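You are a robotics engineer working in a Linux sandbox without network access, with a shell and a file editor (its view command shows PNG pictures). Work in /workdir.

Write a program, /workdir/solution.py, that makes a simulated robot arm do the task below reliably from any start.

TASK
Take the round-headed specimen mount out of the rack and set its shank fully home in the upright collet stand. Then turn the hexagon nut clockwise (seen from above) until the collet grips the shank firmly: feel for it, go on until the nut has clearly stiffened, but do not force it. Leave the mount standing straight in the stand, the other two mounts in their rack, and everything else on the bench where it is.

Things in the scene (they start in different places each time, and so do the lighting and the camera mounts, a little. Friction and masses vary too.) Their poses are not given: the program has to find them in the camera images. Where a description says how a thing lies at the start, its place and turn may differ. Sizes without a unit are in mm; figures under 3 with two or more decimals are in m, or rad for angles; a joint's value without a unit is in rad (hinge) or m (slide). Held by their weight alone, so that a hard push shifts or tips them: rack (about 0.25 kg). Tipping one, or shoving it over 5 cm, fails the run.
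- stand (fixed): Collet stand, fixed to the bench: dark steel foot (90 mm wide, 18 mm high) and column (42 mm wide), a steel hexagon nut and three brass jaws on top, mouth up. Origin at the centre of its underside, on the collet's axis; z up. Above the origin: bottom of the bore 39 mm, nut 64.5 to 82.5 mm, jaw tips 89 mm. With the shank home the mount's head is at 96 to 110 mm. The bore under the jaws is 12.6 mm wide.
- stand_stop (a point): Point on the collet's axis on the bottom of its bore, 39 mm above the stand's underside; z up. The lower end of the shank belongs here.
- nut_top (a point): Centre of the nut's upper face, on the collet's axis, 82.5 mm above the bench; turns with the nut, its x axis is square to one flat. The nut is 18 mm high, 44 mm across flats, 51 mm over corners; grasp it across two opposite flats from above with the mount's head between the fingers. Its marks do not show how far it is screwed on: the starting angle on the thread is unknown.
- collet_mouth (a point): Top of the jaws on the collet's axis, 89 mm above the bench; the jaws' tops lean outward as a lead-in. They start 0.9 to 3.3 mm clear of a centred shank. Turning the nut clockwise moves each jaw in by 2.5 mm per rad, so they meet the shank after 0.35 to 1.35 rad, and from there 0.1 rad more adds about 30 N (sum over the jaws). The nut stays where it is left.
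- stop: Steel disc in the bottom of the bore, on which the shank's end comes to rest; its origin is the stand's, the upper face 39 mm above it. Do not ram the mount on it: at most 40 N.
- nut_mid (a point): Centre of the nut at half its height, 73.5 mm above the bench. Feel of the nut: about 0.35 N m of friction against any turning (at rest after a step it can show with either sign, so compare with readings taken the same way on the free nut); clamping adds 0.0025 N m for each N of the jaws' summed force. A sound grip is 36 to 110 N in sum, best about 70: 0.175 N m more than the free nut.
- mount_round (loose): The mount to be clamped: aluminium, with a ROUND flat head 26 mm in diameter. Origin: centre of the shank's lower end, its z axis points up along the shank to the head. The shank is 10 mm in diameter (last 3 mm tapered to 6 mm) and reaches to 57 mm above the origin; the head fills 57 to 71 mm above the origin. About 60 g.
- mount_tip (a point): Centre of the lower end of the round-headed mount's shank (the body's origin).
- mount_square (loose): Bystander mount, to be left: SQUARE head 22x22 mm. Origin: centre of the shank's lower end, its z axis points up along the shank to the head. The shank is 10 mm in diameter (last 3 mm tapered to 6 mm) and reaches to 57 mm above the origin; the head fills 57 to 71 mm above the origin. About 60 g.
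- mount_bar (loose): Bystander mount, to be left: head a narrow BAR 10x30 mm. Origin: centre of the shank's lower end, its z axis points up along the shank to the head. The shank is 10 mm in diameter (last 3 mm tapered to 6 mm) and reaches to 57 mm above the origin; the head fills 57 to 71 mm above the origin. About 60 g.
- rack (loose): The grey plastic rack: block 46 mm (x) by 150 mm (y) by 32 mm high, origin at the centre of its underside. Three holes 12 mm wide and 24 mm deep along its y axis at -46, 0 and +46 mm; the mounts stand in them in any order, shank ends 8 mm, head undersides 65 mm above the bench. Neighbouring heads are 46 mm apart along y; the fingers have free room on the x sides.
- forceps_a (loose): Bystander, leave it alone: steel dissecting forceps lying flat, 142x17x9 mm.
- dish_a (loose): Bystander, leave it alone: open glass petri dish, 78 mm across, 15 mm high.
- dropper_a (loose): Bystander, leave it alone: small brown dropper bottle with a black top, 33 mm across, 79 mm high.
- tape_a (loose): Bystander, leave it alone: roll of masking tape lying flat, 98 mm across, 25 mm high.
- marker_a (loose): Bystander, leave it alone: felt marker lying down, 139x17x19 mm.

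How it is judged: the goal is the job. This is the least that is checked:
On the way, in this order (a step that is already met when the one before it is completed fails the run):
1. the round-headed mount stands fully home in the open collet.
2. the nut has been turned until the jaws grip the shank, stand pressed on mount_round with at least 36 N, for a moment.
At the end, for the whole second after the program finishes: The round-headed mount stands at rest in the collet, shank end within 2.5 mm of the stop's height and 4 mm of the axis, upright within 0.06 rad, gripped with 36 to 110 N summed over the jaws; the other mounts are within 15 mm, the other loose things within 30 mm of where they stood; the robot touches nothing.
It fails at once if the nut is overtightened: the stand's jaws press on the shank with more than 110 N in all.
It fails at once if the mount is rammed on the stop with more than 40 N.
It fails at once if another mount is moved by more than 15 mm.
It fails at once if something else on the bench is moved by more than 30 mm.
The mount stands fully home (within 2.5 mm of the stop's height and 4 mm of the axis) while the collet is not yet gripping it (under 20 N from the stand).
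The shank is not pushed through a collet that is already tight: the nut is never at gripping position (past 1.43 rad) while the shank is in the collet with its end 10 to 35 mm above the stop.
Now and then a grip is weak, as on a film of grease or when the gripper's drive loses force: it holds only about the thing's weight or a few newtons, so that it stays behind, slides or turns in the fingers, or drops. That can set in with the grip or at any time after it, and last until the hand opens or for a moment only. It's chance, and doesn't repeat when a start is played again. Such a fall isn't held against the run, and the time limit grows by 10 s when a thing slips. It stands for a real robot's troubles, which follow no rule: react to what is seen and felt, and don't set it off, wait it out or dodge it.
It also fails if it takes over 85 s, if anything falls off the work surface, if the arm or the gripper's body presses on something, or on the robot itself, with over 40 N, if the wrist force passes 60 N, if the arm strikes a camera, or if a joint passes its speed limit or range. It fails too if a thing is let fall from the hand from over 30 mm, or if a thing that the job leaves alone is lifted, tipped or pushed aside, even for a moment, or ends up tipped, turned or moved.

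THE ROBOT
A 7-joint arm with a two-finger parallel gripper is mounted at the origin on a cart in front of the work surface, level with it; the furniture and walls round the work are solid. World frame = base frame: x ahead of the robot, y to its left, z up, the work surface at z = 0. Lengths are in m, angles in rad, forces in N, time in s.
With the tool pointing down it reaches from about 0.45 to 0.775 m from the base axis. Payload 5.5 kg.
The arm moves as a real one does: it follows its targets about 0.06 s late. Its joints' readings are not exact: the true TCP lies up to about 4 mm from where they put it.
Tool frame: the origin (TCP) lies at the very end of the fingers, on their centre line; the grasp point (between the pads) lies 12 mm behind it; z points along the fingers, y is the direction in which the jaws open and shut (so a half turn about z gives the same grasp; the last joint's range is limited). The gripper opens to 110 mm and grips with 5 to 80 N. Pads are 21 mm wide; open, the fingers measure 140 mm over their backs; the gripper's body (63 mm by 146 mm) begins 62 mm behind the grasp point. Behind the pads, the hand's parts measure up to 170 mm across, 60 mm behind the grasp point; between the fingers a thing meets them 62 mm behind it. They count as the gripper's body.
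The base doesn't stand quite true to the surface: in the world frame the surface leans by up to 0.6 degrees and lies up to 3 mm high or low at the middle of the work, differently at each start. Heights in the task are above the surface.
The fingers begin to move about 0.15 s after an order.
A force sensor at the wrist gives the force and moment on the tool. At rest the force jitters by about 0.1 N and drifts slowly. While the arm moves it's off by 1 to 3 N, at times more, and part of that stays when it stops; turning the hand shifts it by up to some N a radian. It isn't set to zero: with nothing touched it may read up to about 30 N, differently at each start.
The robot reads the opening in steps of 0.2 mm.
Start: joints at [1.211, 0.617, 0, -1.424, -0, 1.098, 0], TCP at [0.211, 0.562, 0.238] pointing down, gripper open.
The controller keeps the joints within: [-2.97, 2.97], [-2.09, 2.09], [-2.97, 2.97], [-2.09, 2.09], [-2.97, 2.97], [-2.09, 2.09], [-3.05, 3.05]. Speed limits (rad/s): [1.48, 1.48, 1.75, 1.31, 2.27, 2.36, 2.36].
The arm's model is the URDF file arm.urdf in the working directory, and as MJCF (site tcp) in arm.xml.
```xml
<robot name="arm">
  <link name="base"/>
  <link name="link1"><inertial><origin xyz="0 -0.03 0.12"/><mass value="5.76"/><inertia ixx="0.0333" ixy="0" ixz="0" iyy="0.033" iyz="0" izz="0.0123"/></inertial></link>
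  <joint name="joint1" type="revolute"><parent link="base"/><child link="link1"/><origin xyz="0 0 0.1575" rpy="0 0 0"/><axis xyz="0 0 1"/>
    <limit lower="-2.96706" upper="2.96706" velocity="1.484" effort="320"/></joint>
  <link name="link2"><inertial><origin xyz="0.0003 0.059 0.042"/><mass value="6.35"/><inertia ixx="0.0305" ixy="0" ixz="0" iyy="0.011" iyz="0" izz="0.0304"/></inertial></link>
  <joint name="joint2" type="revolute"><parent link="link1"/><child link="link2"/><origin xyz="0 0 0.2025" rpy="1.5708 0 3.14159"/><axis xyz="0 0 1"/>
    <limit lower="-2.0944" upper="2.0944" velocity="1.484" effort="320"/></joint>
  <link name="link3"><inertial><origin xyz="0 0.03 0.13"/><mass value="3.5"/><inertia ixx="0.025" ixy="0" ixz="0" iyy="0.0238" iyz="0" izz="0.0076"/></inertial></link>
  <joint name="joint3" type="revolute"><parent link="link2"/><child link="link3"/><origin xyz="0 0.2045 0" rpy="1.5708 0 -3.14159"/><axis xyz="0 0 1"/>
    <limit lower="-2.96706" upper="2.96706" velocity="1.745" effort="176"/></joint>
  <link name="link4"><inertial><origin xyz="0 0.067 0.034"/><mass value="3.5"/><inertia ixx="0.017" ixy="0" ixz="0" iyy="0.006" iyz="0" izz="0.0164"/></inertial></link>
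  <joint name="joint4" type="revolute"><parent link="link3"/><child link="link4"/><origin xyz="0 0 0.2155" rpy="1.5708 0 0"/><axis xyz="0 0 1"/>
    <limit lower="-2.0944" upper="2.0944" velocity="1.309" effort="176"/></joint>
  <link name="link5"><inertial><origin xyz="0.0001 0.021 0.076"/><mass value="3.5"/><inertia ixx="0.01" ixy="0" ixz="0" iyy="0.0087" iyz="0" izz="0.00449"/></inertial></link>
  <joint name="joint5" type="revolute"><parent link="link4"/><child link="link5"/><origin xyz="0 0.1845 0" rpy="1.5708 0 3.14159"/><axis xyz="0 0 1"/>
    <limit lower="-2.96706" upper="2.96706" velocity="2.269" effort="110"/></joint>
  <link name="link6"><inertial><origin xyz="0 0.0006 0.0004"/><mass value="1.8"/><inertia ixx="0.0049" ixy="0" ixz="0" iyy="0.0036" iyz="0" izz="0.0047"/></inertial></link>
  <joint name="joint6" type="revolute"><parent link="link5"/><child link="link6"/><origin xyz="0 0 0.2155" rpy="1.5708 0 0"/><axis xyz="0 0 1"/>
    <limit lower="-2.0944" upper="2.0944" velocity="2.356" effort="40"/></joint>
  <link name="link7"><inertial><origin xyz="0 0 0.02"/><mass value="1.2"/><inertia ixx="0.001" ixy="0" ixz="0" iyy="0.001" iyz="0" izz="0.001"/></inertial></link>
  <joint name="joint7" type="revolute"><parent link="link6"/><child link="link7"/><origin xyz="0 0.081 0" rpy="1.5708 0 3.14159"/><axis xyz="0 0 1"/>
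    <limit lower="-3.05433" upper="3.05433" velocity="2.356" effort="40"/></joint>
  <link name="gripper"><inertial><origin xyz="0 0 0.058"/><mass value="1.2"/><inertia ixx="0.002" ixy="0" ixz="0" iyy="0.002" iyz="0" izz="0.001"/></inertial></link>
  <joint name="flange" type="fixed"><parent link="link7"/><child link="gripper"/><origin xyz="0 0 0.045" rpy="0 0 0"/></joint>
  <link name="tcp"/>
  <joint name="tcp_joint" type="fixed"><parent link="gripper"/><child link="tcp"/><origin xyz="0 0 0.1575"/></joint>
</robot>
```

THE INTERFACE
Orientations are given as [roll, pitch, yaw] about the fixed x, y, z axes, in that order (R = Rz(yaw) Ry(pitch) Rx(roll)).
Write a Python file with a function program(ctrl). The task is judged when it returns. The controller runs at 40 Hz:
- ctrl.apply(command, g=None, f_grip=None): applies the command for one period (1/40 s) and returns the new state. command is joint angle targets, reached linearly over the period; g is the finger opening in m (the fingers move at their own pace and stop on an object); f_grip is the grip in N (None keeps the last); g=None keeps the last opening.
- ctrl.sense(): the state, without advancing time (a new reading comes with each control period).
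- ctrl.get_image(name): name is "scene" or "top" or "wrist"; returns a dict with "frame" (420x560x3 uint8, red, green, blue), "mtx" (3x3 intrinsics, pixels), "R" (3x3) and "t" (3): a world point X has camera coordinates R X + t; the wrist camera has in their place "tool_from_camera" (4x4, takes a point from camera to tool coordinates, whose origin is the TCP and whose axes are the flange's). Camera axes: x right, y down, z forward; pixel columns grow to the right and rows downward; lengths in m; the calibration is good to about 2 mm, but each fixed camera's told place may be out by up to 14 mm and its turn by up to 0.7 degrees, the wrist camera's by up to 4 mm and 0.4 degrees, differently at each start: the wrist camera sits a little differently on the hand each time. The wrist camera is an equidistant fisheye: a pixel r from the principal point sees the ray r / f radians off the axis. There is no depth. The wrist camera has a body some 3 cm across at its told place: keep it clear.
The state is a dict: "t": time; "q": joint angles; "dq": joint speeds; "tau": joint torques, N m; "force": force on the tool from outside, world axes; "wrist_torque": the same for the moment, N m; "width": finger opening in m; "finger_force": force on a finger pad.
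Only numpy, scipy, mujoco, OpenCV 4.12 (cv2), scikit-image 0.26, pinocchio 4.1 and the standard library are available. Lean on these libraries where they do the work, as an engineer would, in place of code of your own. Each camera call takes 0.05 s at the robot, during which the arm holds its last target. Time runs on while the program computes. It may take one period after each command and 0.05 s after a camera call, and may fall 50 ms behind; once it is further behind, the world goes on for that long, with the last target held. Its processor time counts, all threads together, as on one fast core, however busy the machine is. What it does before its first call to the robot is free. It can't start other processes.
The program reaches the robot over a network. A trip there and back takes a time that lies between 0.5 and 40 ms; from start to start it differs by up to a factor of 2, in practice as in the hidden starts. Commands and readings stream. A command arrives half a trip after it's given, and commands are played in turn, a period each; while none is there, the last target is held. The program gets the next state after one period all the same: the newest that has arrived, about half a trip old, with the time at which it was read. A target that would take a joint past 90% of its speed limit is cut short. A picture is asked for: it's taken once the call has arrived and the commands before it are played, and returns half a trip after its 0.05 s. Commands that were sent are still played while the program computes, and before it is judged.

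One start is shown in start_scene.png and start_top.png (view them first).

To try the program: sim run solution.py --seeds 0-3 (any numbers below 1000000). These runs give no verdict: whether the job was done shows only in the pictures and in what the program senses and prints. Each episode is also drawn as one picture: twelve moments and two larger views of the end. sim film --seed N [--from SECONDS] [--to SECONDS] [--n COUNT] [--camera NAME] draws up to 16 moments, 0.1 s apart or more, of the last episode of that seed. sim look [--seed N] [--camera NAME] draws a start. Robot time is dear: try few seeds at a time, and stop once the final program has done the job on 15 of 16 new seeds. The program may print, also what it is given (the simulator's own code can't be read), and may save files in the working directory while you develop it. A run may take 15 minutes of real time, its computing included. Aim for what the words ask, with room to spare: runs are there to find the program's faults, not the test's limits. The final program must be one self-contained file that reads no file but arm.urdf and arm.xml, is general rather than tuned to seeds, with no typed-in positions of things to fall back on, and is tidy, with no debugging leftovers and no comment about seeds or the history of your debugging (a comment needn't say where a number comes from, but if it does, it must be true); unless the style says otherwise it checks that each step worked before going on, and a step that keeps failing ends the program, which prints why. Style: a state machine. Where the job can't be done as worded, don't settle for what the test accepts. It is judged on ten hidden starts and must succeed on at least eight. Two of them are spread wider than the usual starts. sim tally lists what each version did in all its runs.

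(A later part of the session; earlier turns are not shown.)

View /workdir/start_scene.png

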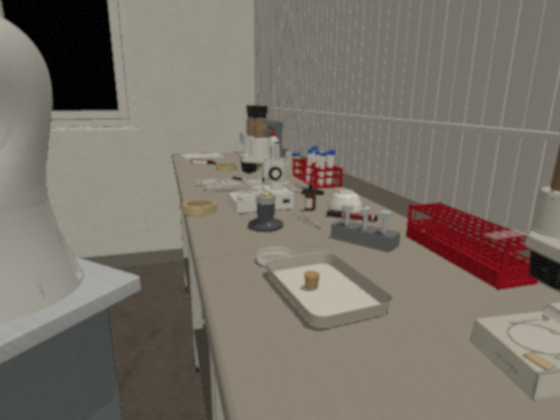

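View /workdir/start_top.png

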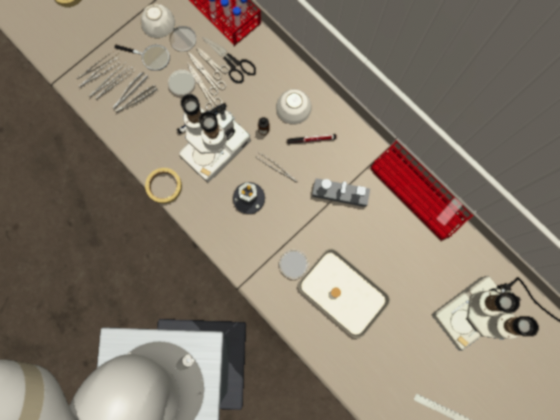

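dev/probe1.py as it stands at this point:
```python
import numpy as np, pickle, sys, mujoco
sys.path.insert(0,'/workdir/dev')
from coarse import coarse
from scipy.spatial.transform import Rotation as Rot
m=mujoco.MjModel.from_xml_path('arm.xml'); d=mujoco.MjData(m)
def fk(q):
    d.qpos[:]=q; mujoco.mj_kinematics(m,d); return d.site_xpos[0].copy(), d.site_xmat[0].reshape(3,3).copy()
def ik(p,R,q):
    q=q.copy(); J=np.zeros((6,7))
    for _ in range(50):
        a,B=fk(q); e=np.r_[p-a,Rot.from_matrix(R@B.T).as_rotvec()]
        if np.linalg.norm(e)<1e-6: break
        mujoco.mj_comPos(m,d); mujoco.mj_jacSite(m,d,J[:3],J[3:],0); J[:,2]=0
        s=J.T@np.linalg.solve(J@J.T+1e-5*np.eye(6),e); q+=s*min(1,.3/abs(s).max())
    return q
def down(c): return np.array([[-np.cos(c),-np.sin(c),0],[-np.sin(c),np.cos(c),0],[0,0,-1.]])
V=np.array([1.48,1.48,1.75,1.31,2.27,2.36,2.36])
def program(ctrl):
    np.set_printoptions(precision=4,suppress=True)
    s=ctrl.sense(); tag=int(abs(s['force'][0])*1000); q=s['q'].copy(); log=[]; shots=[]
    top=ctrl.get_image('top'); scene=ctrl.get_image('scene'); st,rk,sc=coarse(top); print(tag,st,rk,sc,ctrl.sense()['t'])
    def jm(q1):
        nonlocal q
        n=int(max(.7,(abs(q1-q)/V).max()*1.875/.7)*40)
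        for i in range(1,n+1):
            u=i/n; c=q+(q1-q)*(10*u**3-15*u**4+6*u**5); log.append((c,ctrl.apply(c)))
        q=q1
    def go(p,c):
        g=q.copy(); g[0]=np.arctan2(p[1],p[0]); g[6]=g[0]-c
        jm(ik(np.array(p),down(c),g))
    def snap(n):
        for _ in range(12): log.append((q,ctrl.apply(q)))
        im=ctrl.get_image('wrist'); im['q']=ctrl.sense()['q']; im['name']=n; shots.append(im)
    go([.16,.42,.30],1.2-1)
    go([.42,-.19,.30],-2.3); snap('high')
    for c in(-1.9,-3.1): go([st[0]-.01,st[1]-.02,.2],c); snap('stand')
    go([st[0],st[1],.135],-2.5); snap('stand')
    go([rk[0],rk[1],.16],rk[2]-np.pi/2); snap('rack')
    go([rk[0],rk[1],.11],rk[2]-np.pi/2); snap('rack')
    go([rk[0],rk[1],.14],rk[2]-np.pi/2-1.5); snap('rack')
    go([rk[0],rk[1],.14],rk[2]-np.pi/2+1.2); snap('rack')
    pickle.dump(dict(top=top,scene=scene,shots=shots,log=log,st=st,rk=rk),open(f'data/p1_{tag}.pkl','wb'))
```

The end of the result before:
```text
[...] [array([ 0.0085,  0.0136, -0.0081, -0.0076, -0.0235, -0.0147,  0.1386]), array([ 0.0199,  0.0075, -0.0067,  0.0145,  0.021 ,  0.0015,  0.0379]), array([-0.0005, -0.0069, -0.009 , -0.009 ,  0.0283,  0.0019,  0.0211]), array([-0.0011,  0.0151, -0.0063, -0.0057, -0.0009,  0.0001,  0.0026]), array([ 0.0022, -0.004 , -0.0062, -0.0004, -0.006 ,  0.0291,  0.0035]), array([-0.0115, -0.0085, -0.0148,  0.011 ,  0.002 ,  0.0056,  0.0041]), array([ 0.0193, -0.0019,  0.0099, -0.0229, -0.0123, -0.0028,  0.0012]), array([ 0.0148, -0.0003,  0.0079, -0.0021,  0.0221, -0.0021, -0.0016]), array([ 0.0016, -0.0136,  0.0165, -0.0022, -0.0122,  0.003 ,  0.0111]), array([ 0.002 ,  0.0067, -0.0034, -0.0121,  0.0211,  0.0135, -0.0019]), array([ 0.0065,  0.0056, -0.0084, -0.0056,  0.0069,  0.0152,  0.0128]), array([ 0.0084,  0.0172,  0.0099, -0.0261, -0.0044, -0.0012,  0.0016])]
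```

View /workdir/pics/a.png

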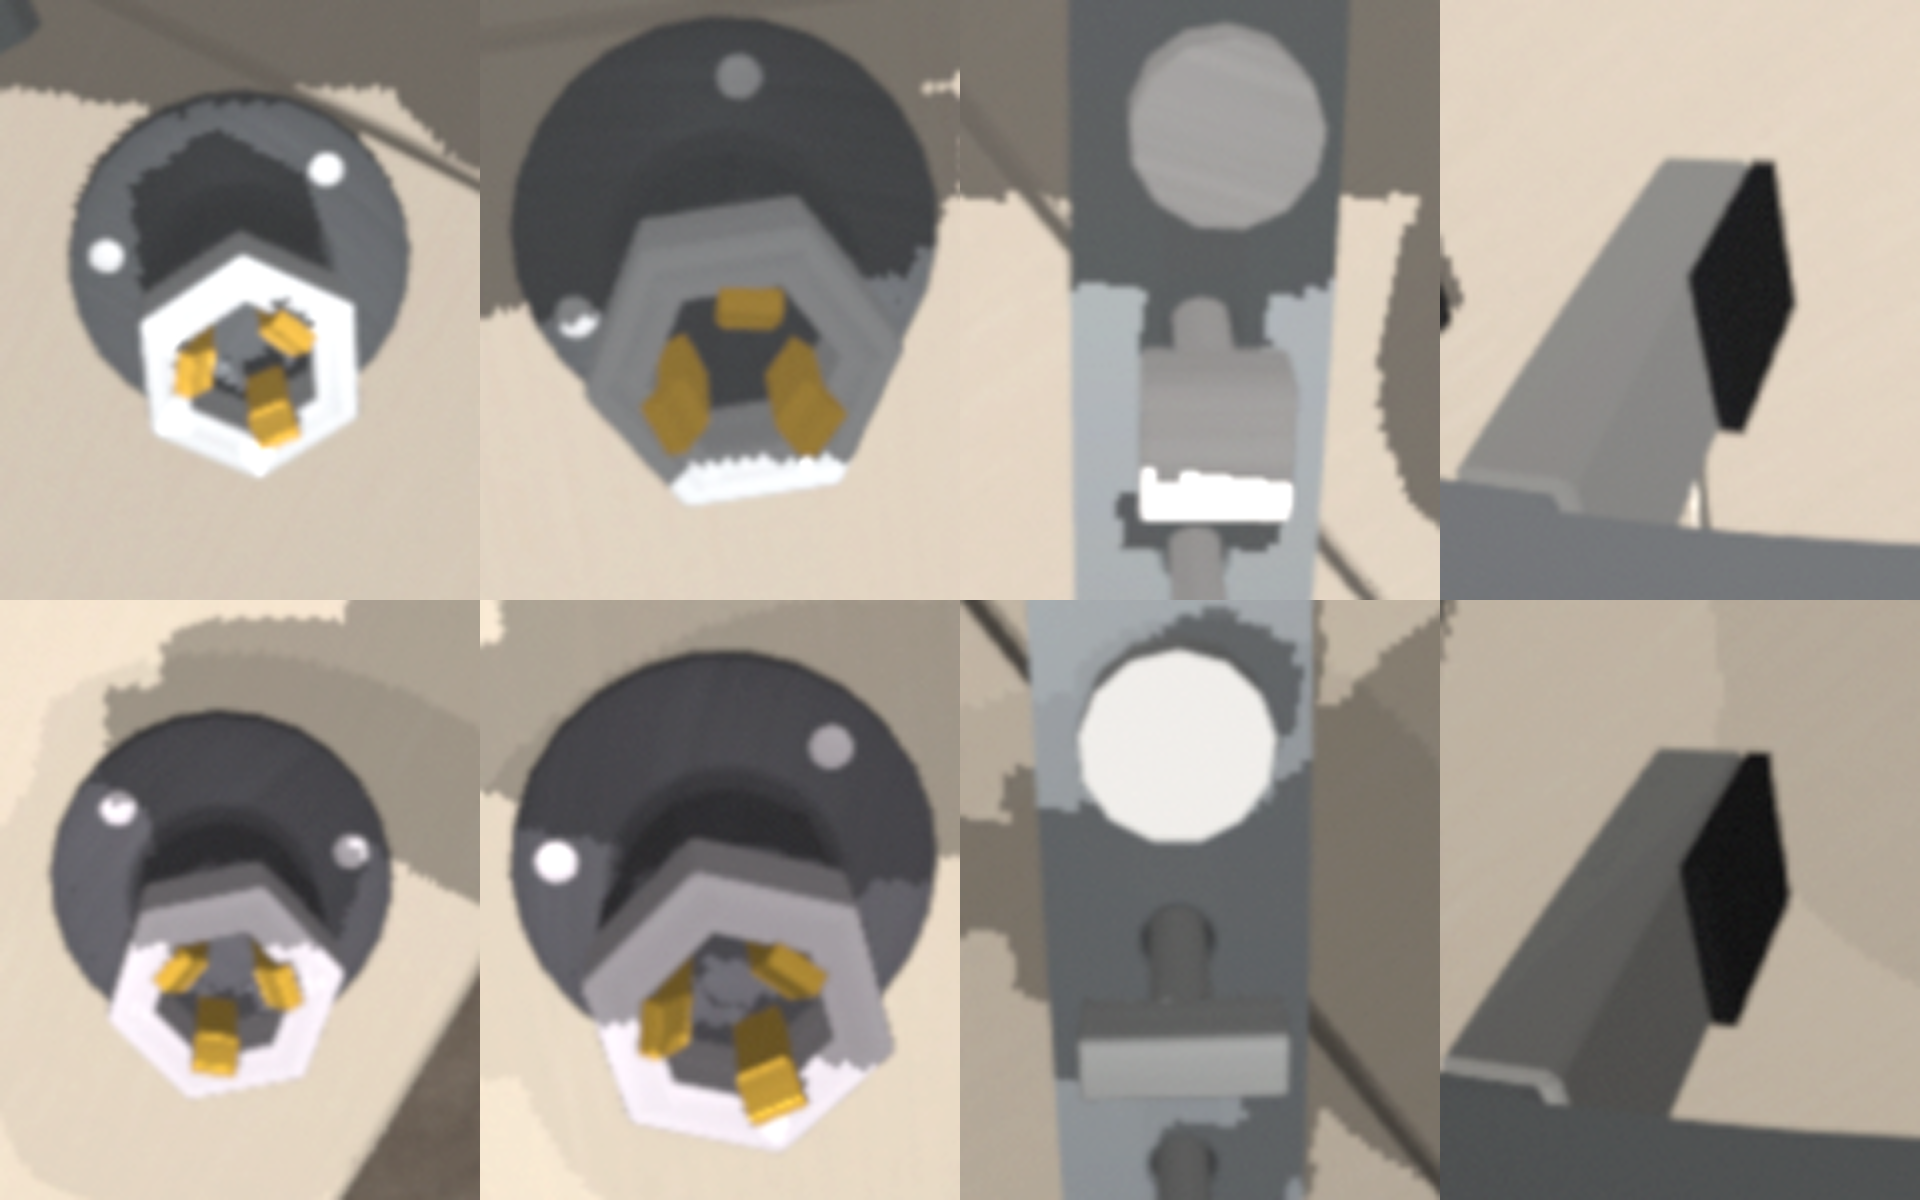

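```bash
cd /workdir; cat > dev/vis.py <<'E'
import numpy as np, cv2, itertools
from scipy.optimize import least_squares
from scipy.spatial.transform import Rotation

def pose(p=(0,0,0), rotvec=(0,0,0)):
    T=np.eye(4); T[:3,:3]=cv2.Rodrigues(np.asarray(rotvec,float))[0]; T[:3,3]=p; return T
def carry(T,X): return X@T[:3,:3].T+T[:3,3]

class Prism:
    def __init__(self, corners, z0, z1, smooth=False):
        self.a=np.asarray(corners,float); self.b=np.roll(self.a,-1,0); self.z=(z0,z1); self.smooth=smooth
        e=self.b-self.a; n=np.c_[e[:,1],-e[:,0]]/np.linalg.norm(e,axis=1)[:,None]
        self.normals=np.r_[np.c_[n,np.zeros(len(n))],[[0,0,-1],[0,0,1]]]
        self.offsets=np.r_[(n*self.a).sum(1),-z0,z1]
    def edges(self, eye, step):
        front=self.normals@eye>self.offsets; side=front[:-2]; segs=[]
        for z,cap in zip(self.z,front[-2:]):
            show=(side!=cap) if self.smooth else (side|cap)
            zz=np.full((show.sum(),1),z); segs.append(np.c_[self.a[show],zz,self.b[show],zz])
        show=side!=np.roll(side,1); one=np.ones((show.sum(),1))
        segs.append(np.c_[self.a[show],one*self.z[0],self.a[show],one*self.z[1]])
        segs=np.vstack(segs); d=segs[:,3:]-segs[:,:3]; length=np.linalg.norm(d,axis=1)
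        n=np.maximum(1,np.round(length/step)).astype(int); k=np.repeat(np.arange(len(n)),n)
        f=(np.arange(n.sum())-np.repeat(np.cumsum(n)-n,n)+.5)/n[k]
        return segs[k,:3]+f[:,None]*d[k], (d/length[:,None])[k]
    def hides(self, eye, X, grow=0.):
        gap=self.offsets+grow-X@self.normals.T; rate=(eye-X)@self.normals.T
        t=gap/np.where(abs(rate)<1e-12,1e-12,rate)
        return np.where(rate<=-1e-12,t,0).max(1).clip(0)<np.where(rate>-1e-12,t,1).min(1).clip(None,1)
def ngon(n,r,z0,z1):
    a=(np.arange(n)+.5)*2*np.pi/n
    return Prism(r*np.c_[np.cos(a),np.sin(a)],z0,z1,smooth=n>8)
def box(x0,x1,y0,y1,z0,z1): return Prism([(x0,y0),(x1,y0),(x1,y1),(x0,y1)],z0,z1)

FOOT=ngon(64,.045,0,.018); COLUMN=ngon(24,.021,.018,.0645); NUT=ngon(6,.022/np.cos(np.pi/6),.0645,.0825)
RACK=box(-.023,.023,-.075,.075,0,.032)
HEAD=ngon(24,.0128,.057,.071); SHANK=ngon(16,.005,.003,.057)
SQUARE=box(-.011,.011,-.011,.011,.057,.071); BAR=box(-.005,.005,-.015,.015,.057,.071)
PAD_L,PAD_T=.024,.003
def pads(w,L=None,t=None):
    L=L or PAD_L;t=t or PAD_T
    return [box(-.0105,.0105,w/2,w/2+t,-L,0),box(-.0105,.0105,-w/2-t,-w/2,-L,0)]
def hand(w):
    return [box(-.012,.012,w/2,w/2+.017,-.08,.001),box(-.012,.012,-w/2-.017,-w/2,-.08,.001),box(-.034,.034,-.09,.09,-.1,-.069)]

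class View:
    def __init__(s,shot,tool,width):
        s.im=shot['frame'].astype(np.float32); s.K=shot['mtx']; s.mount=shot['tool_from_camera']; s.tool=tool; s.width=width
        g=cv2.GaussianBlur(np.log(s.im+10),(0,0),1.0)
        s.gx=cv2.Sobel(g,-1,1,0,scale=1/8); s.gy=cv2.Sobel(g,-1,0,1,scale=1/8)
    def camera(s,fix): return s.tool@s.mount@fix
    def pixels(s,c):
        r=np.hypot(c[...,0],c[...,1])+1e-12
        return c[...,:2]*(s.K[0,0]*np.arctan2(r,c[...,2])/r)[...,None]+s.K[:2,2]
def sample(im,u):
    u=u.astype(np.float32); return cv2.remap(im,u[...,0],u[...,1],cv2.INTER_LINEAR)

def outline(view,fix,T,solids,others=(),step=.003,behind_hand=True):
    cam=view.camera(fix); eye=carry(np.linalg.inv(T),cam[:3,3])
    X,D=map(np.vstack,zip(*[s.edges(eye,step) for s in solids]))
    keep=np.ones(len(X),bool)
    for s in solids: keep&=~s.hides(eye,X,-1e-4)
    for To,ss in [*others,*([(view.tool,hand(view.width))] if behind_hand else [])]:
        M=np.linalg.inv(To)@T
        for s in ss: keep&=~s.hides(carry(M,eye),carry(M,X))
    M=np.linalg.inv(cam)@T; u=view.pixels(carry(M,X)); t=view.pixels(carry(M,X+1e-4*D))-u
    keep&=(u>8).all(1)&(u<np.array(view.im.shape[1::-1])-9).all(1)
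    n=np.c_[t[:,1],-t[:,0]]/(np.linalg.norm(t,axis=1)[:,None]+1e-12)
    return X[keep],u[keep],n[keep]

def edge_score(view,u,n):
    gx,gy=sample(view.gx,u),sample(view.gy,u); nx,ny=n[:,:1],n[:,1:]
    across=np.sqrt(((gx*nx+gy*ny)**2).mean(-1)); along=np.sqrt(((gx*ny-gy*nx)**2).mean(-1))
    return np.clip((across-1.5*along)/.03,0,1).mean(-1)

def search(views,fix,T,solids,reach,cell,turns=(0.,),others=()):
    k=np.arange(-round(reach/cell),round(reach/cell)+1)*cell
    shifts=np.array([(x,y,0) for x in k for y in k]); best=(-1,T)
    for a in turns:
        Ta=T@pose(rotvec=(0,0,a)); total=np.zeros(len(shifts)); count=1e-9
        for v in views:
            X,_,n=outline(v,fix,Ta,solids,others,step=.005)
            if len(X):
                u=v.pixels(carry(np.linalg.inv(v.camera(fix)),carry(Ta,X)[None]+shifts[:,None]))
                total+=edge_score(v,u,n)*len(X); count+=len(X)
        i=total.argmax()
        if total[i]/count>best[0]: best=(total[i]/count,pose(shifts[i])@Ta)
    return best

def snap(view,u,n,reach):
    s=np.arange(-reach-1.5,reach+1.51,.5)
    line=u[:,None]+s[None,:,None]*n[:,None]; t=np.c_[-n[:,1],n[:,0]][:,None]
    prof=sum(sample(view.im,line+k*t) for k in(-1,0,1))/3
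    g=np.linalg.norm(prof[:,4:]-prof[:,:-4],axis=2); level=(prof[:,4:]+prof[:,:-4]).mean(2)/2+10; s=s[2:-2]
    a,b,c=g[:,:-2],g[:,1:-1],g[:,2:]
    merit=np.minimum(b/level[:,1:-1],.5)*((b>=a)&(b>c))*np.exp(-.5*(s[1:-1]/(.7*reach))**2)
    j=merit.argmax(1); i=np.arange(len(j)); a,b,c=a[i,j],b[i,j],c[i,j]
    off=s[1:-1][j]+.25*(a-c)/np.minimum(a-2*b+c,-1e-6)
    return u+off[:,None]*n, merit[i,j]>.07

def fit(views,model,x0,sigma,reaches=(5,3,2)):
    """model(x) -> fix, {name:(T or None for tool, solids)}"""
    x=np.array(x0,float); x0=x.copy(); sigma=np.asarray(sigma)
    for reach in reaches:
        fix,things=model(x); obs=[]
        for v in views:
            for name,(T,solids) in things.items():
                if T is None: 
                    if v is not views[0]: continue
                    X,u,n=outline(v,fix,v.tool,solids,step=.0012,behind_hand=False)
                else: X,u,n=outline(v,fix,T,solids,[o for k,o in things.items() if k!=name and o[0] is not None])
                if len(X):
                    e,ok=snap(v,u,n,reach); obs.append((v,name,X[ok],e[ok],n[ok],len(X)))
        def res(z,split=False):
            fix,things=model(x0+z*sigma); cams={v:np.linalg.inv(v.camera(fix)) for v in views}
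            r=[((v.pixels(carry(cams[v]@(v.tool if things[k][0] is None else things[k][0]),X))-e)*n).sum(1) for v,k,X,e,n,_ in obs]
            return r if split else np.concatenate(r+[z])
        sol=least_squares(res,(x-x0)/sigma,loss='cauchy',f_scale=reach/4,max_nfev=8)
        x=x0+sol.x*sigma
    r=res(sol.x,True)
    q={k:(sum((abs(a)<1).sum() for a,o in zip(r,obs) if o[1]==k)/max(1,sum(o[5] for o in obs if o[1]==k)), np.median(abs(np.concatenate([a for a,o in zip(r,obs) if o[1]==k])))) for k in things}
    return x,q
def draw(views,fix,things,path):
    out=[]
    for v in views:
        im=cv2.resize(cv2.convertScaleAbs(v.im[...,::-1],alpha=1.4),None,fx=3,fy=3,interpolation=cv2.INTER_CUBIC)
        for name,(T,solids) in things.items():
            if T is None: X,u,n=outline(v,fix,v.tool,solids,behind_hand=False)
            else: X,u,n=outline(v,fix,T,solids,[o for k,o in things.items() if k!=name and o[0] is not None])
            for p in u: cv2.circle(im,tuple(np.round((p+.5)*3-.5).astype(int)),1,(0,255,0),-1)
        out.append(im[330:1050,440:1400])
    while len(out)%2: out.append(out[0]*0)
    cv2.imwrite(path,np.vstack([np.hstack(out[i:i+2]) for i in range(0,len(out),2)]))
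E
cat > dev/t1.py <<'E'
import sys,pickle,time; sys.path.insert(0,'dev')
from vis import *
from probe1 import fk
np.set_printoptions(precision=4,suppress=True,linewidth=200); cv2.setNumThreads(1)
for tag in (5941,5919):
    d=pickle.load(open(f'data/p1_{tag}.pkl','rb')); V=[]
    for s in d['shots']:
        p,R=fk(s['q']); T=np.eye(4);T[:3,:3]=R;T[:3,3]=p; V.append(View(s,T,.1106))
    I=np.eye(4); t=time.time()
    sc,S=search(V[:1],I,pose([*d['st'],0]),[FOOT,COLUMN,ngon(24,.0235,.0645,.0825)],.04,.002); print(sc,S[:3,3],d['st'])
    sc,S=search(V[3:4],I,S,[FOOT,COLUMN,NUT],.008,.001,np.arange(12)*np.pi/36); print(sc,S[:3,3],time.time()-t)
    sc,Rk=search(V[4:5],I,pose([*(d['rk'][:2]+S[:2,3]-d['st']),0],[0,0,d['rk'][2]]),[RACK],.014,.002,np.arange(-4,5)*.04); print(sc,Rk[:3,3],time.time()-t)
    yaw=lambda T:np.arctan2(T[1,0],T[0,0])
    for L,th in [(.024,.003),(.022,.003),(.026,.003),(.024,.004),(None,None)]:
        def model(x):
            lean=pose(rotvec=[*x[6:8],0]); th_={'stand':(pose(x[8:11])@lean@pose(rotvec=(0,0,x[11])),[FOOT,COLUMN,NUT]),'rack':(pose(x[12:15])@lean@pose(rotvec=(0,0,x[15])),[RACK])}
            if L: th_['pads']=(None,pads(.1106,L,th))
            return pose(x[:3],x[3:6]),th_
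        t=time.time()
        x,q=fit(V[1:],model,[0]*8+[*S[:3,3],yaw(S),*Rk[:3,3],yaw(Rk)],[.003]*3+[.005]*3+[.01]*2+[.01,.01,.01,.2]*2,(9,5,3,2))
        print(L,th,x,q,time.time()-t)
        if (L,th)==(.024,.003): draw([V[i] for i in(1,3,5,6)],*model(x),f'pics/f{tag}.png')
E
OMP_NUM_THREADS=1 OPENBLAS_NUM_THREADS=1 python dev/t1.py
```

View /workdir/pics/f5941.png

```text
0.9234038938042264 [ 0.44  -0.298  0.   ] [ 0.438 -0.296]
0.8009772844188708 [ 0.438 -0.295  0.   ] 0.3006784915924072
0.824448103823854 [ 0.494 -0.443  0.   ] 0.40480566024780273
0.024 0.003 [-0.0015 -0.004   0.0022 -0.0005  0.006   0.0047  0.0019 -0.0061  0.4349 -0.2983  0.0016  0.8055  0.4941 -0.4458  0.0022  0.1174] {'stand': (np.float64(0.6202046035805626), np.float64(0.3768542245704213)), 'rack': (np.float64(0.8553318419090231), np.float64(0.12257724919327398)), 'pads': (np.float64(0.7427184466019418), np.float64(0.34546837124324326))} 1.375959873199463
0.022 0.003 [-0.0015 -0.0034  0.0006 -0.0004  0.0059  0.0047  0.0019 -0.0062  0.4349 -0.2983  0.0033  0.8053  0.4941 -0.4458  0.0039  0.1174] {'stand': (np.float64(0.6164736164736164), np.float64(0.3780085780115592)), 'rack': (np.float64(0.8521284540702017), np.float64(0.12238152447672612)), 'pads': (np.float64(0.6515151515151515), np.float64(0.23166927310333962))} 1.3524682521820068
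0.026 0.003 [-0.0015 -0.0034  0.0005 -0.0005  0.0059  0.0047  0.002  -0.0063  0.4349 -0.2983  0.0034  0.8055  0.4941 -0.4458  0.004   0.1174] {'stand': (np.float64(0.6198453608247423), np.float64(0.3688396029889874)), 'rack': (np.float64(0.8536221060492906), np.float64(0.12082992438471912)), 'pads': (np.float64(0.8738317757009346), np.float64(0.2201136943545976))} 1.4054768085479736
0.024 0.004 [-0.0016 -0.0033  0.0006 -0.0001  0.0063  0.0047  0.0019 -0.0058  0.4349 -0.2983  0.0033  0.8053  0.4941 -0.4458  0.004   0.1176] {'stand': (np.float64(0.6172680412371134), np.float64(0.3813589725996611)), 'rack': (np.float64(0.8536221060492906), np.float64(0.11849592003469488)), 'pads': (np.float64(0.587378640776699), np.float64(0.29049721912273924))} 1.3135337829589844
None None [-0.0018 -0.0032  0.0003  0.0001  0.007   0.0048  0.0022 -0.0053  0.4349 -0.2983  0.0037  0.8044  0.4941 -0.4458  0.0042  0.1176] {'stand': (np.float64(0.6131953428201811), np.float64(0.37674944836963337)), 'rack': (np.float64(0.8535127055306427), np.float64(0.12267033098352932))} 1.0434634685516357
0.8931073455162434 [ 0.404 -0.168  0.   ] [ 0.398 -0.172]
0.8273563528322594 [ 0.405 -0.167  0.   ] 0.27005958557128906
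0.6867341085673677 [ 0.421 -0.347  0.   ] 0.3587360382080078
0.024 0.003 [-0.0009 -0.0024  0.0045  0.0006  0.0021  0.0031  0.001  -0.0013  0.4024 -0.1694  0.0014  0.4159  0.422  -0.3462  0.0023  0.158 ] {'stand': (np.float64(0.658675799086758), np.float64(0.40141198373857223)), 'rack': (np.float64(0.8642911296436695), np.float64(0.20878002537210183)), 'pads': (np.float64(0.8058252427184466), np.float64(0.32657788772259577))} 1.3540375232696533
0.022 0.003 [-0.0007 -0.0016  0.0025  0.0009  0.0015  0.0031  0.0005 -0.0014  0.4024 -0.1694  0.0035  0.4148  0.422  -0.3462  0.0045  0.1578] {'stand': (np.float64(0.6544202066590127), np.float64(0.41046678482404986)), 'rack': (np.float64(0.8632218844984803), np.float64(0.20576653387076485)), 'pads': (np.float64(0.7575757575757576), np.float64(0.3445387526230349))} 1.2410881519317627
0.026 0.003 [-0.0009 -0.0018  0.0027  0.0006  0.002   0.0031  0.001  -0.0013  0.4024 -0.1694  0.0033  0.4155  0.422  -0.3462  0.0042  0.158 ] {'stand': (np.float64(0.6567164179104478), np.float64(0.3978383176974026)), 'rack': (np.float64(0.8617021276595744), np.float64(0.21017341099395564)), 'pads': (np.float64(0.9719626168224299), np.float64(0.24308553197682098))} 1.2452657222747803
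0.024 0.004 [-0.0009 -0.0017  0.0029  0.0011  0.0021  0.0031  0.0008 -0.001   0.4024 -0.1695  0.0031  0.4153  0.422  -0.3462  0.004   0.158 ] {'stand': (np.float64(0.6590126291618829), np.float64(0.40944565339245265)), 'rack': (np.float64(0.8633257403189066), np.float64(0.20451128115131367)), 'pads': (np.float64(0.5970873786407767), np.float64(0.414579762543035))} 1.3138000965118408
None None [-0.0008 -0.0008  0.0003  0.0012  0.0016  0.0031  0.0002 -0.0013  0.4024 -0.1695  0.0058  0.4145  0.422  -0.3462  0.0069  0.1578] {'stand': (np.float64(0.648491879350348), np.float64(0.41060639501881047)), 'rack': (np.float64(0.8621477532368621), np.float64(0.2034658448612851))} 1.0311872959136963
```

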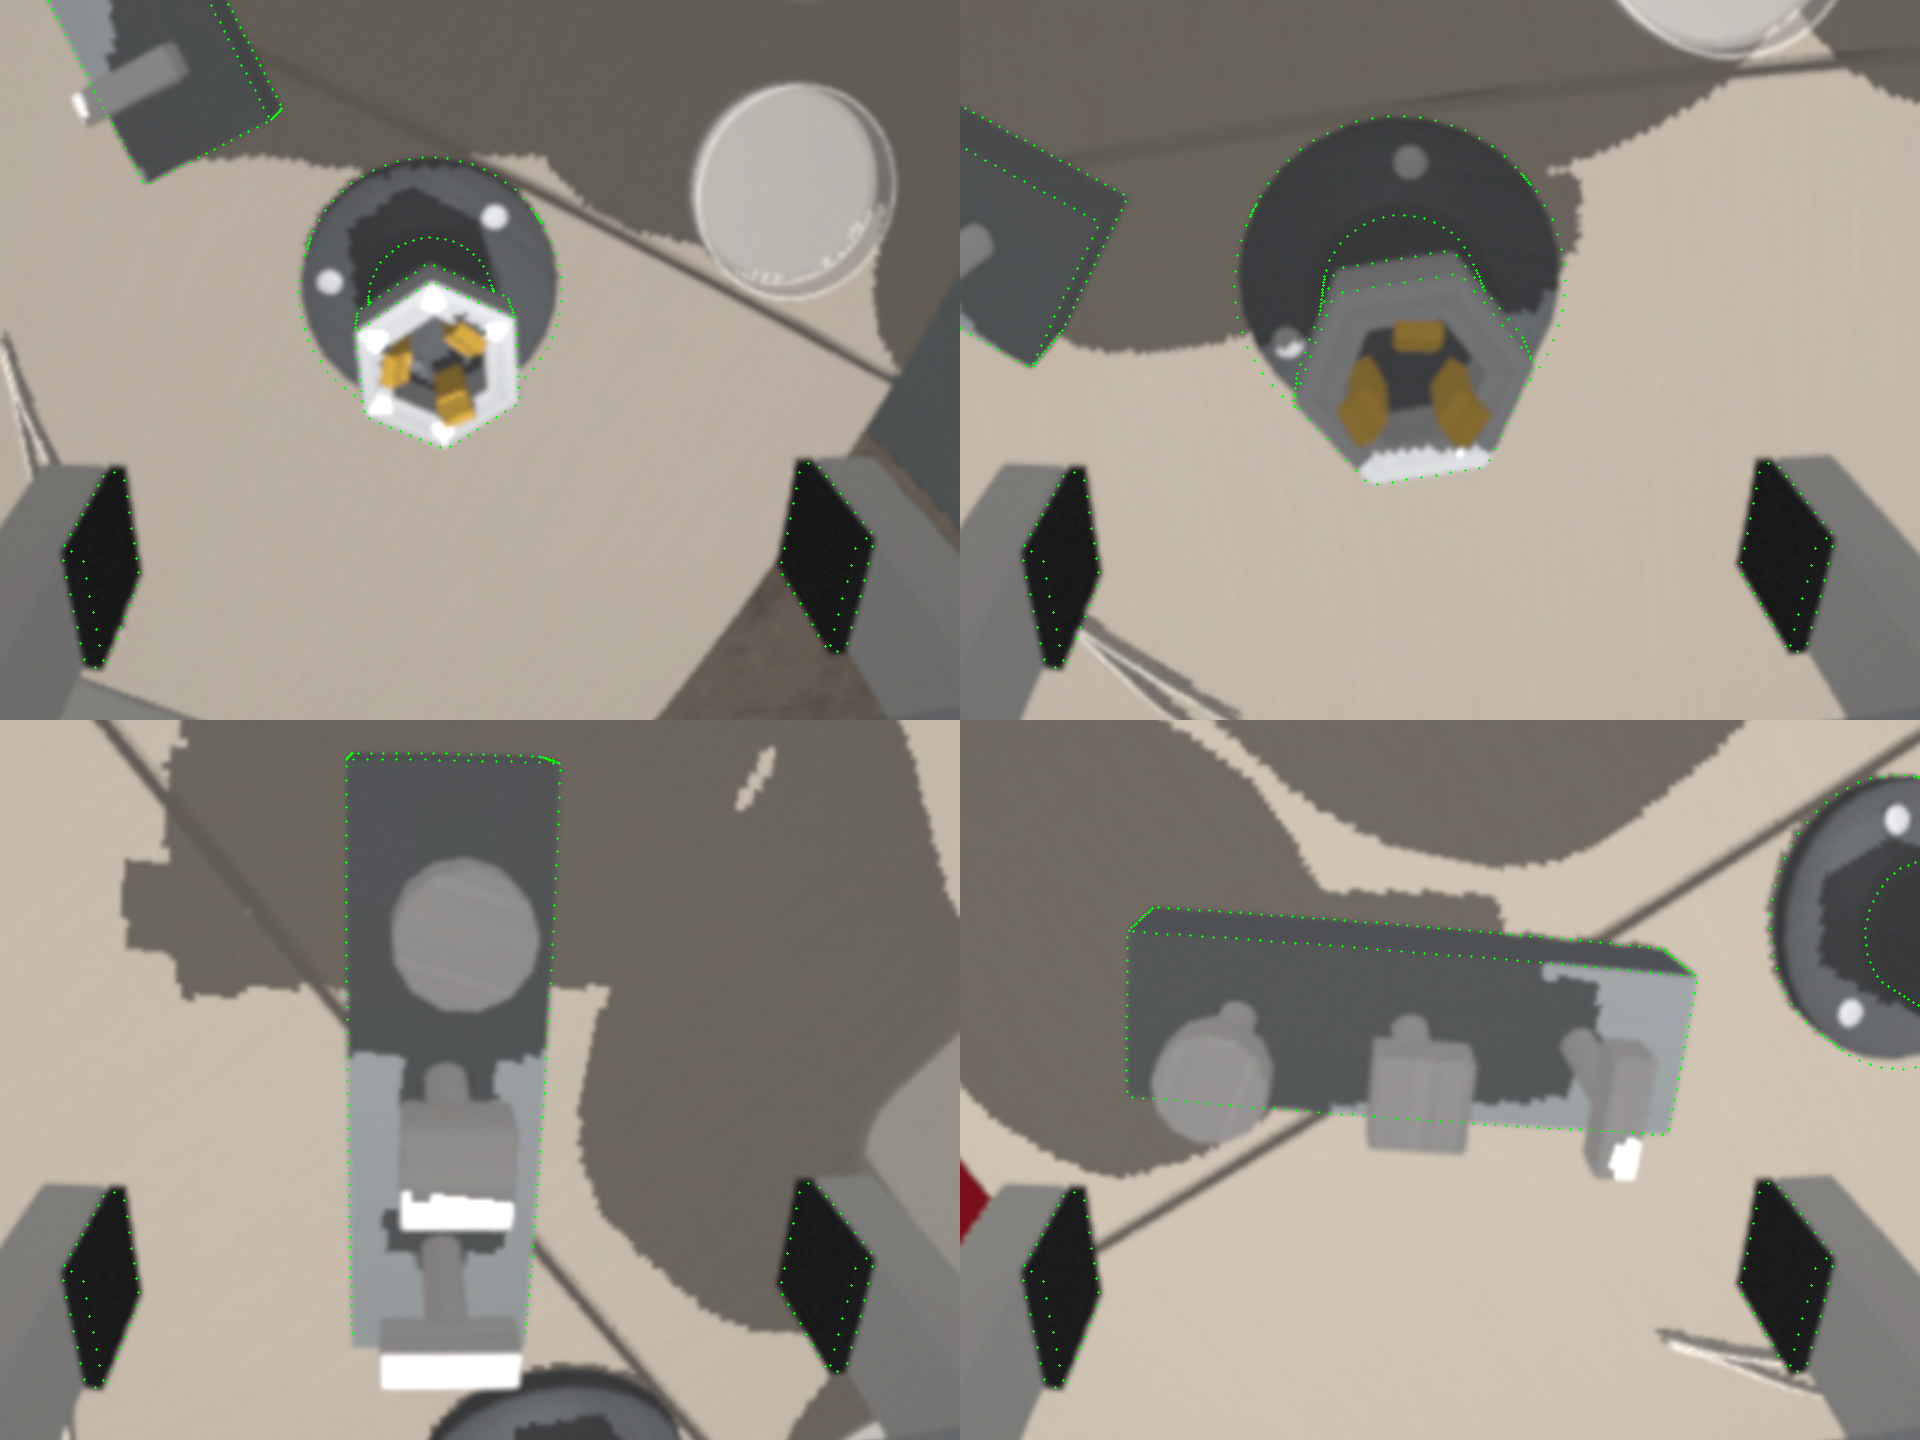

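```bash
cd /workdir; cat > dev/t2.py <<'E'
import sys,pickle,time; sys.path.insert(0,'dev')
from vis import *
from probe1 import fk
np.set_printoptions(precision=4,suppress=True,linewidth=200); cv2.setNumThreads(1)
X={5941:[-0.0015,-0.0034,0.0005,-0.0005,0.0059,0.0047,0.002,-0.0063,0.4349,-0.2983,0.0034,0.8055,0.4941,-0.4458,0.004,0.1174],
5919:[-0.0009,-0.0018,0.0027,0.0006,0.002,0.0031,0.001,-0.0013,0.4024,-0.1694,0.0033,0.4155,0.422,-0.3462,0.0042,0.158]}
for tag in X:
    d=pickle.load(open(f'data/p1_{tag}.pkl','rb')); V=[]
    for s in d['shots']:
        p,R=fk(s['q']); T=np.eye(4);T[:3,:3]=R;T[:3,3]=p; V.append(View(s,T,.1106))
    def run(h=.01,r=.045,L=.026,th=.003,w=.1106):
        def model(x):
            lean=pose(rotvec=[*x[6:8],0]); th_={'stand':(pose(x[8:11])@lean@pose(rotvec=(0,0,x[11])),[ngon(64,r,0,h),NUT]),'rack':(pose(x[12:15])@lean@pose(rotvec=(0,0,x[15])),[RACK])}
            th_['pads']=(None,pads(w,L,th))
            return pose(x[:3],x[3:6]),th_
        x,q=fit(V[1:],model,X[tag],[.003]*3+[.005]*3+[.01]*2+[.01,.01,.01,.2]*2,(3,2,2))
        print(h,r,L,th,w,x,np.array(list(q.values())).ravel())
    for h in(.006,.008,.01,.012,.014): run(h=h)
    for L in(.025,.027):run(L=L)
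    for th in(.002,.0025,.0035):run(th=th)
    for w in(.11,.111):run(w=w)
    top=d['top']; im=cv2.resize(top['frame'][80:240,160:300,::-1],None,fx=6,fy=6,interpolation=cv2.INTER_CUBIC)
    def pr(c,P):
        u=c['mtx']@(c['R']@P+c['t']); return u[:2]/u[2]
    off=np.r_[d['st']-X[tag][8:10],0]
    for z,col in((0.04,(255,0,0)),(0.23,(0,255,0)),(0.32,(0,0,255))):
        for x in np.arange(.5,.71,.05):
            for y in np.arange(-.2,.01,.05):
                u=(pr(top,np.array([x,y,z])+off)-[160,80]+.5)*6; cv2.circle(im,tuple(u.astype(int)),6 if abs(x-.6)+abs(y+.1)<.01 else 3,col,-1)
    cv2.imwrite(f'pics/g{tag}.png',im)
cv2.imwrite('pics/a.png',np.hstack([cv2.imread(f'pics/g{t}.png') for t in X]))
E
OMP_NUM_THREADS=1 OPENBLAS_NUM_THREADS=1 python dev/t2.py
```

View /workdir/pics/a.png

```text
0.006 0.045 0.026 0.003 0.1106 [-0.0015 -0.0034  0.0005 -0.0004  0.0061  0.0046  0.0036 -0.0075  0.435  -0.2984  0.0039  0.8043  0.4941 -0.4457  0.0041  0.1177] [0.8224 0.3359 0.8506 0.1205 0.8692 0.2109]
0.008 0.045 0.026 0.003 0.1106 [-0.0015 -0.0034  0.0005 -0.0004  0.0061  0.0046  0.0028 -0.0068  0.4349 -0.2984  0.0038  0.8052  0.4941 -0.4458  0.004   0.1176] [0.8597 0.2908 0.8521 0.1181 0.8738 0.216 ]
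0.01 0.045 0.026 0.003 0.1106 [-0.0015 -0.0034  0.0005 -0.0004  0.006   0.0046  0.0006 -0.0056  0.4349 -0.2984  0.0033  0.8053  0.4941 -0.4458  0.004   0.1174] [0.8597 0.2977 0.8551 0.1251 0.8738 0.213 ]
0.012 0.045 0.026 0.003 0.1106 [-0.0015 -0.0034  0.0005 -0.0006  0.0059  0.0046  0.0002 -0.0055  0.4349 -0.2984  0.0031  0.8055  0.4941 -0.4458  0.004   0.1173] [0.8136 0.3773 0.8544 0.1302 0.8738 0.2192]
0.014 0.045 0.026 0.003 0.1106 [-0.0015 -0.0034  0.0005 -0.0006  0.0059  0.0046  0.0009 -0.0059  0.4349 -0.2984  0.0032  0.8053  0.4941 -0.4458  0.004   0.1174] [0.7492 0.388  0.8551 0.1263 0.8738 0.217 ]
0.01 0.045 0.025 0.003 0.1106 [-0.0015 -0.0036  0.0012 -0.0003  0.0061  0.0046  0.0005 -0.0054  0.4349 -0.2984  0.0025  0.8052  0.4941 -0.4458  0.0033  0.1174] [0.8604 0.3007 0.8553 0.1276 0.8619 0.2844]
0.01 0.045 0.027 0.003 0.1106 [-0.0015 -0.0032 -0.0004 -0.0005  0.0061  0.0046  0.0007 -0.0056  0.4349 -0.2984  0.0041  0.8051  0.4941 -0.4458  0.0049  0.1175] [0.864  0.2906 0.8555 0.125  0.8645 0.3724]
0.01 0.045 0.026 0.002 0.1106 [-0.0015 -0.003   0.001   0.0017  0.0058  0.0046 -0.0007 -0.0047  0.4349 -0.2985  0.0028  0.806   0.494  -0.4458  0.0037  0.1173] [0.8661 0.3368 0.8536 0.1246 0.6154 0.4524]
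0.01 0.045 0.026 0.0025 0.1106 [-0.0014 -0.0031  0.001   0.0013  0.0055  0.0045 -0.0006 -0.0051  0.4349 -0.2985  0.0027  0.8061  0.494  -0.4458  0.0036  0.1173] [0.863  0.3343 0.8536 0.126  0.8798 0.2071]
0.01 0.045 0.026 0.0035 0.1106 [-0.0018 -0.0035  0.0001 -0.0012  0.0069  0.0047  0.0015 -0.0054  0.4349 -0.2984  0.0037  0.8043  0.4941 -0.4458  0.0043  0.1176] [0.8564 0.279  0.8551 0.1269 0.7617 0.6526]
0.01 0.045 0.026 0.003 0.11 [-0.0014 -0.0031  0.001   0.0011  0.0057  0.0045 -0.0004 -0.0051  0.4349 -0.2985  0.0028  0.8062  0.494  -0.4458  0.0036  0.1173] [0.863  0.3295 0.8536 0.1258 0.8645 0.2639]
0.01 0.045 0.026 0.003 0.111 [-0.0016 -0.0036  0.0001 -0.0015  0.0062  0.0046  0.0013 -0.006   0.4349 -0.2984  0.0036  0.8047  0.4941 -0.4458  0.0043  0.1175] [0.8531 0.2892 0.8536 0.1281 0.8692 0.1962]
0.006 0.045 0.026 0.003 0.1106 [-0.0009 -0.0018  0.0028  0.0006  0.0021  0.0031  0.0017 -0.0018  0.4023 -0.1695  0.0036  0.4137  0.422  -0.3462  0.0042  0.158 ] [0.885  0.3206 0.8594 0.2009 0.972  0.2458]
0.008 0.045 0.026 0.003 0.1106 [-0.0009 -0.0018  0.0027  0.0007  0.0022  0.0031  0.0008 -0.0012  0.4023 -0.1696  0.0035  0.4135  0.422  -0.3462  0.0042  0.158 ] [0.9182 0.283  0.8594 0.2063 0.972  0.2433]
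0.01 0.045 0.026 0.003 0.1106 [-0.0009 -0.0018  0.0027  0.0006  0.002   0.0031 -0.0025  0.0001  0.4023 -0.1697  0.0031  0.4151  0.422  -0.3463  0.0042  0.1577] [0.9057 0.3108 0.864  0.2185 0.972  0.2449]
0.012 0.045 0.026 0.003 0.1106 [-0.0009 -0.0018  0.0027  0.0005  0.0019  0.0032 -0.0026 -0.0001  0.4023 -0.1697  0.0031  0.4153  0.422  -0.3463  0.0042  0.1576] [0.8383 0.3714 0.8625 0.2177 0.972  0.2433]
0.014 0.045 0.026 0.003 0.1106 [-0.0009 -0.0018  0.0027  0.0005  0.0019  0.0031 -0.0012 -0.0006  0.4023 -0.1696  0.0032  0.4146  0.422  -0.3463  0.0042  0.1577] [0.7963 0.3522 0.8632 0.2126 0.972  0.2437]
0.01 0.045 0.025 0.003 0.1106 [-0.0009 -0.0021  0.0035  0.0006  0.0021  0.0031 -0.0024  0.0001  0.4023 -0.1697  0.0023  0.4154  0.422  -0.3463  0.0034  0.1577] [0.9058 0.3094 0.8642 0.218  0.9619 0.3233]
0.01 0.045 0.027 0.003 0.1106 [-0.0009 -0.0016  0.0019  0.0005  0.0019  0.0031 -0.0025 -0.      0.4023 -0.1697  0.004   0.4152  0.422  -0.3463  0.0051  0.1577] [0.9036 0.3093 0.8631 0.222  0.9673 0.3346]
0.01 0.045 0.026 0.002 0.1106 [-0.0008 -0.0013  0.0031  0.0026  0.0017  0.0032 -0.0038  0.0009  0.4022 -0.1697  0.0028  0.4148  0.4219 -0.3463  0.004   0.1574] [0.9025 0.3263 0.8655 0.1871 0.7308 0.3481]
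0.01 0.045 0.026 0.0025 0.1106 [-0.0008 -0.0014  0.0031  0.0023  0.0017  0.0032 -0.0036  0.0007  0.4022 -0.1697  0.0027  0.4147  0.4219 -0.3463  0.0039  0.1574] [0.8978 0.3227 0.864  0.1896 0.9712 0.1815]
0.01 0.045 0.026 0.0035 0.1106 [-0.0008 -0.0017  0.0027  0.0008  0.0019  0.0031 -0.0026  0.      0.4023 -0.1697  0.0032  0.4147  0.422  -0.3463  0.0043  0.1576] [0.9104 0.3044 0.864  0.2158 0.6916 0.4009]
0.01 0.045 0.026 0.003 0.11 [-0.0008 -0.0015  0.0033  0.0022  0.0018  0.0032 -0.0035  0.0007  0.4022 -0.1697  0.0025  0.4149  0.4219 -0.3463  0.0037  0.1575] [0.9025 0.3166 0.8655 0.1914 0.9626 0.2495]
0.01 0.045 0.026 0.003 0.111 [-0.0009 -0.002   0.0024 -0.0006  0.0022  0.0031 -0.0019 -0.0004  0.4023 -0.1697  0.0035  0.4159  0.422  -0.3463  0.0045  0.1578] [0.9041 0.3166 0.8632 0.2327 0.972  0.2102]
```

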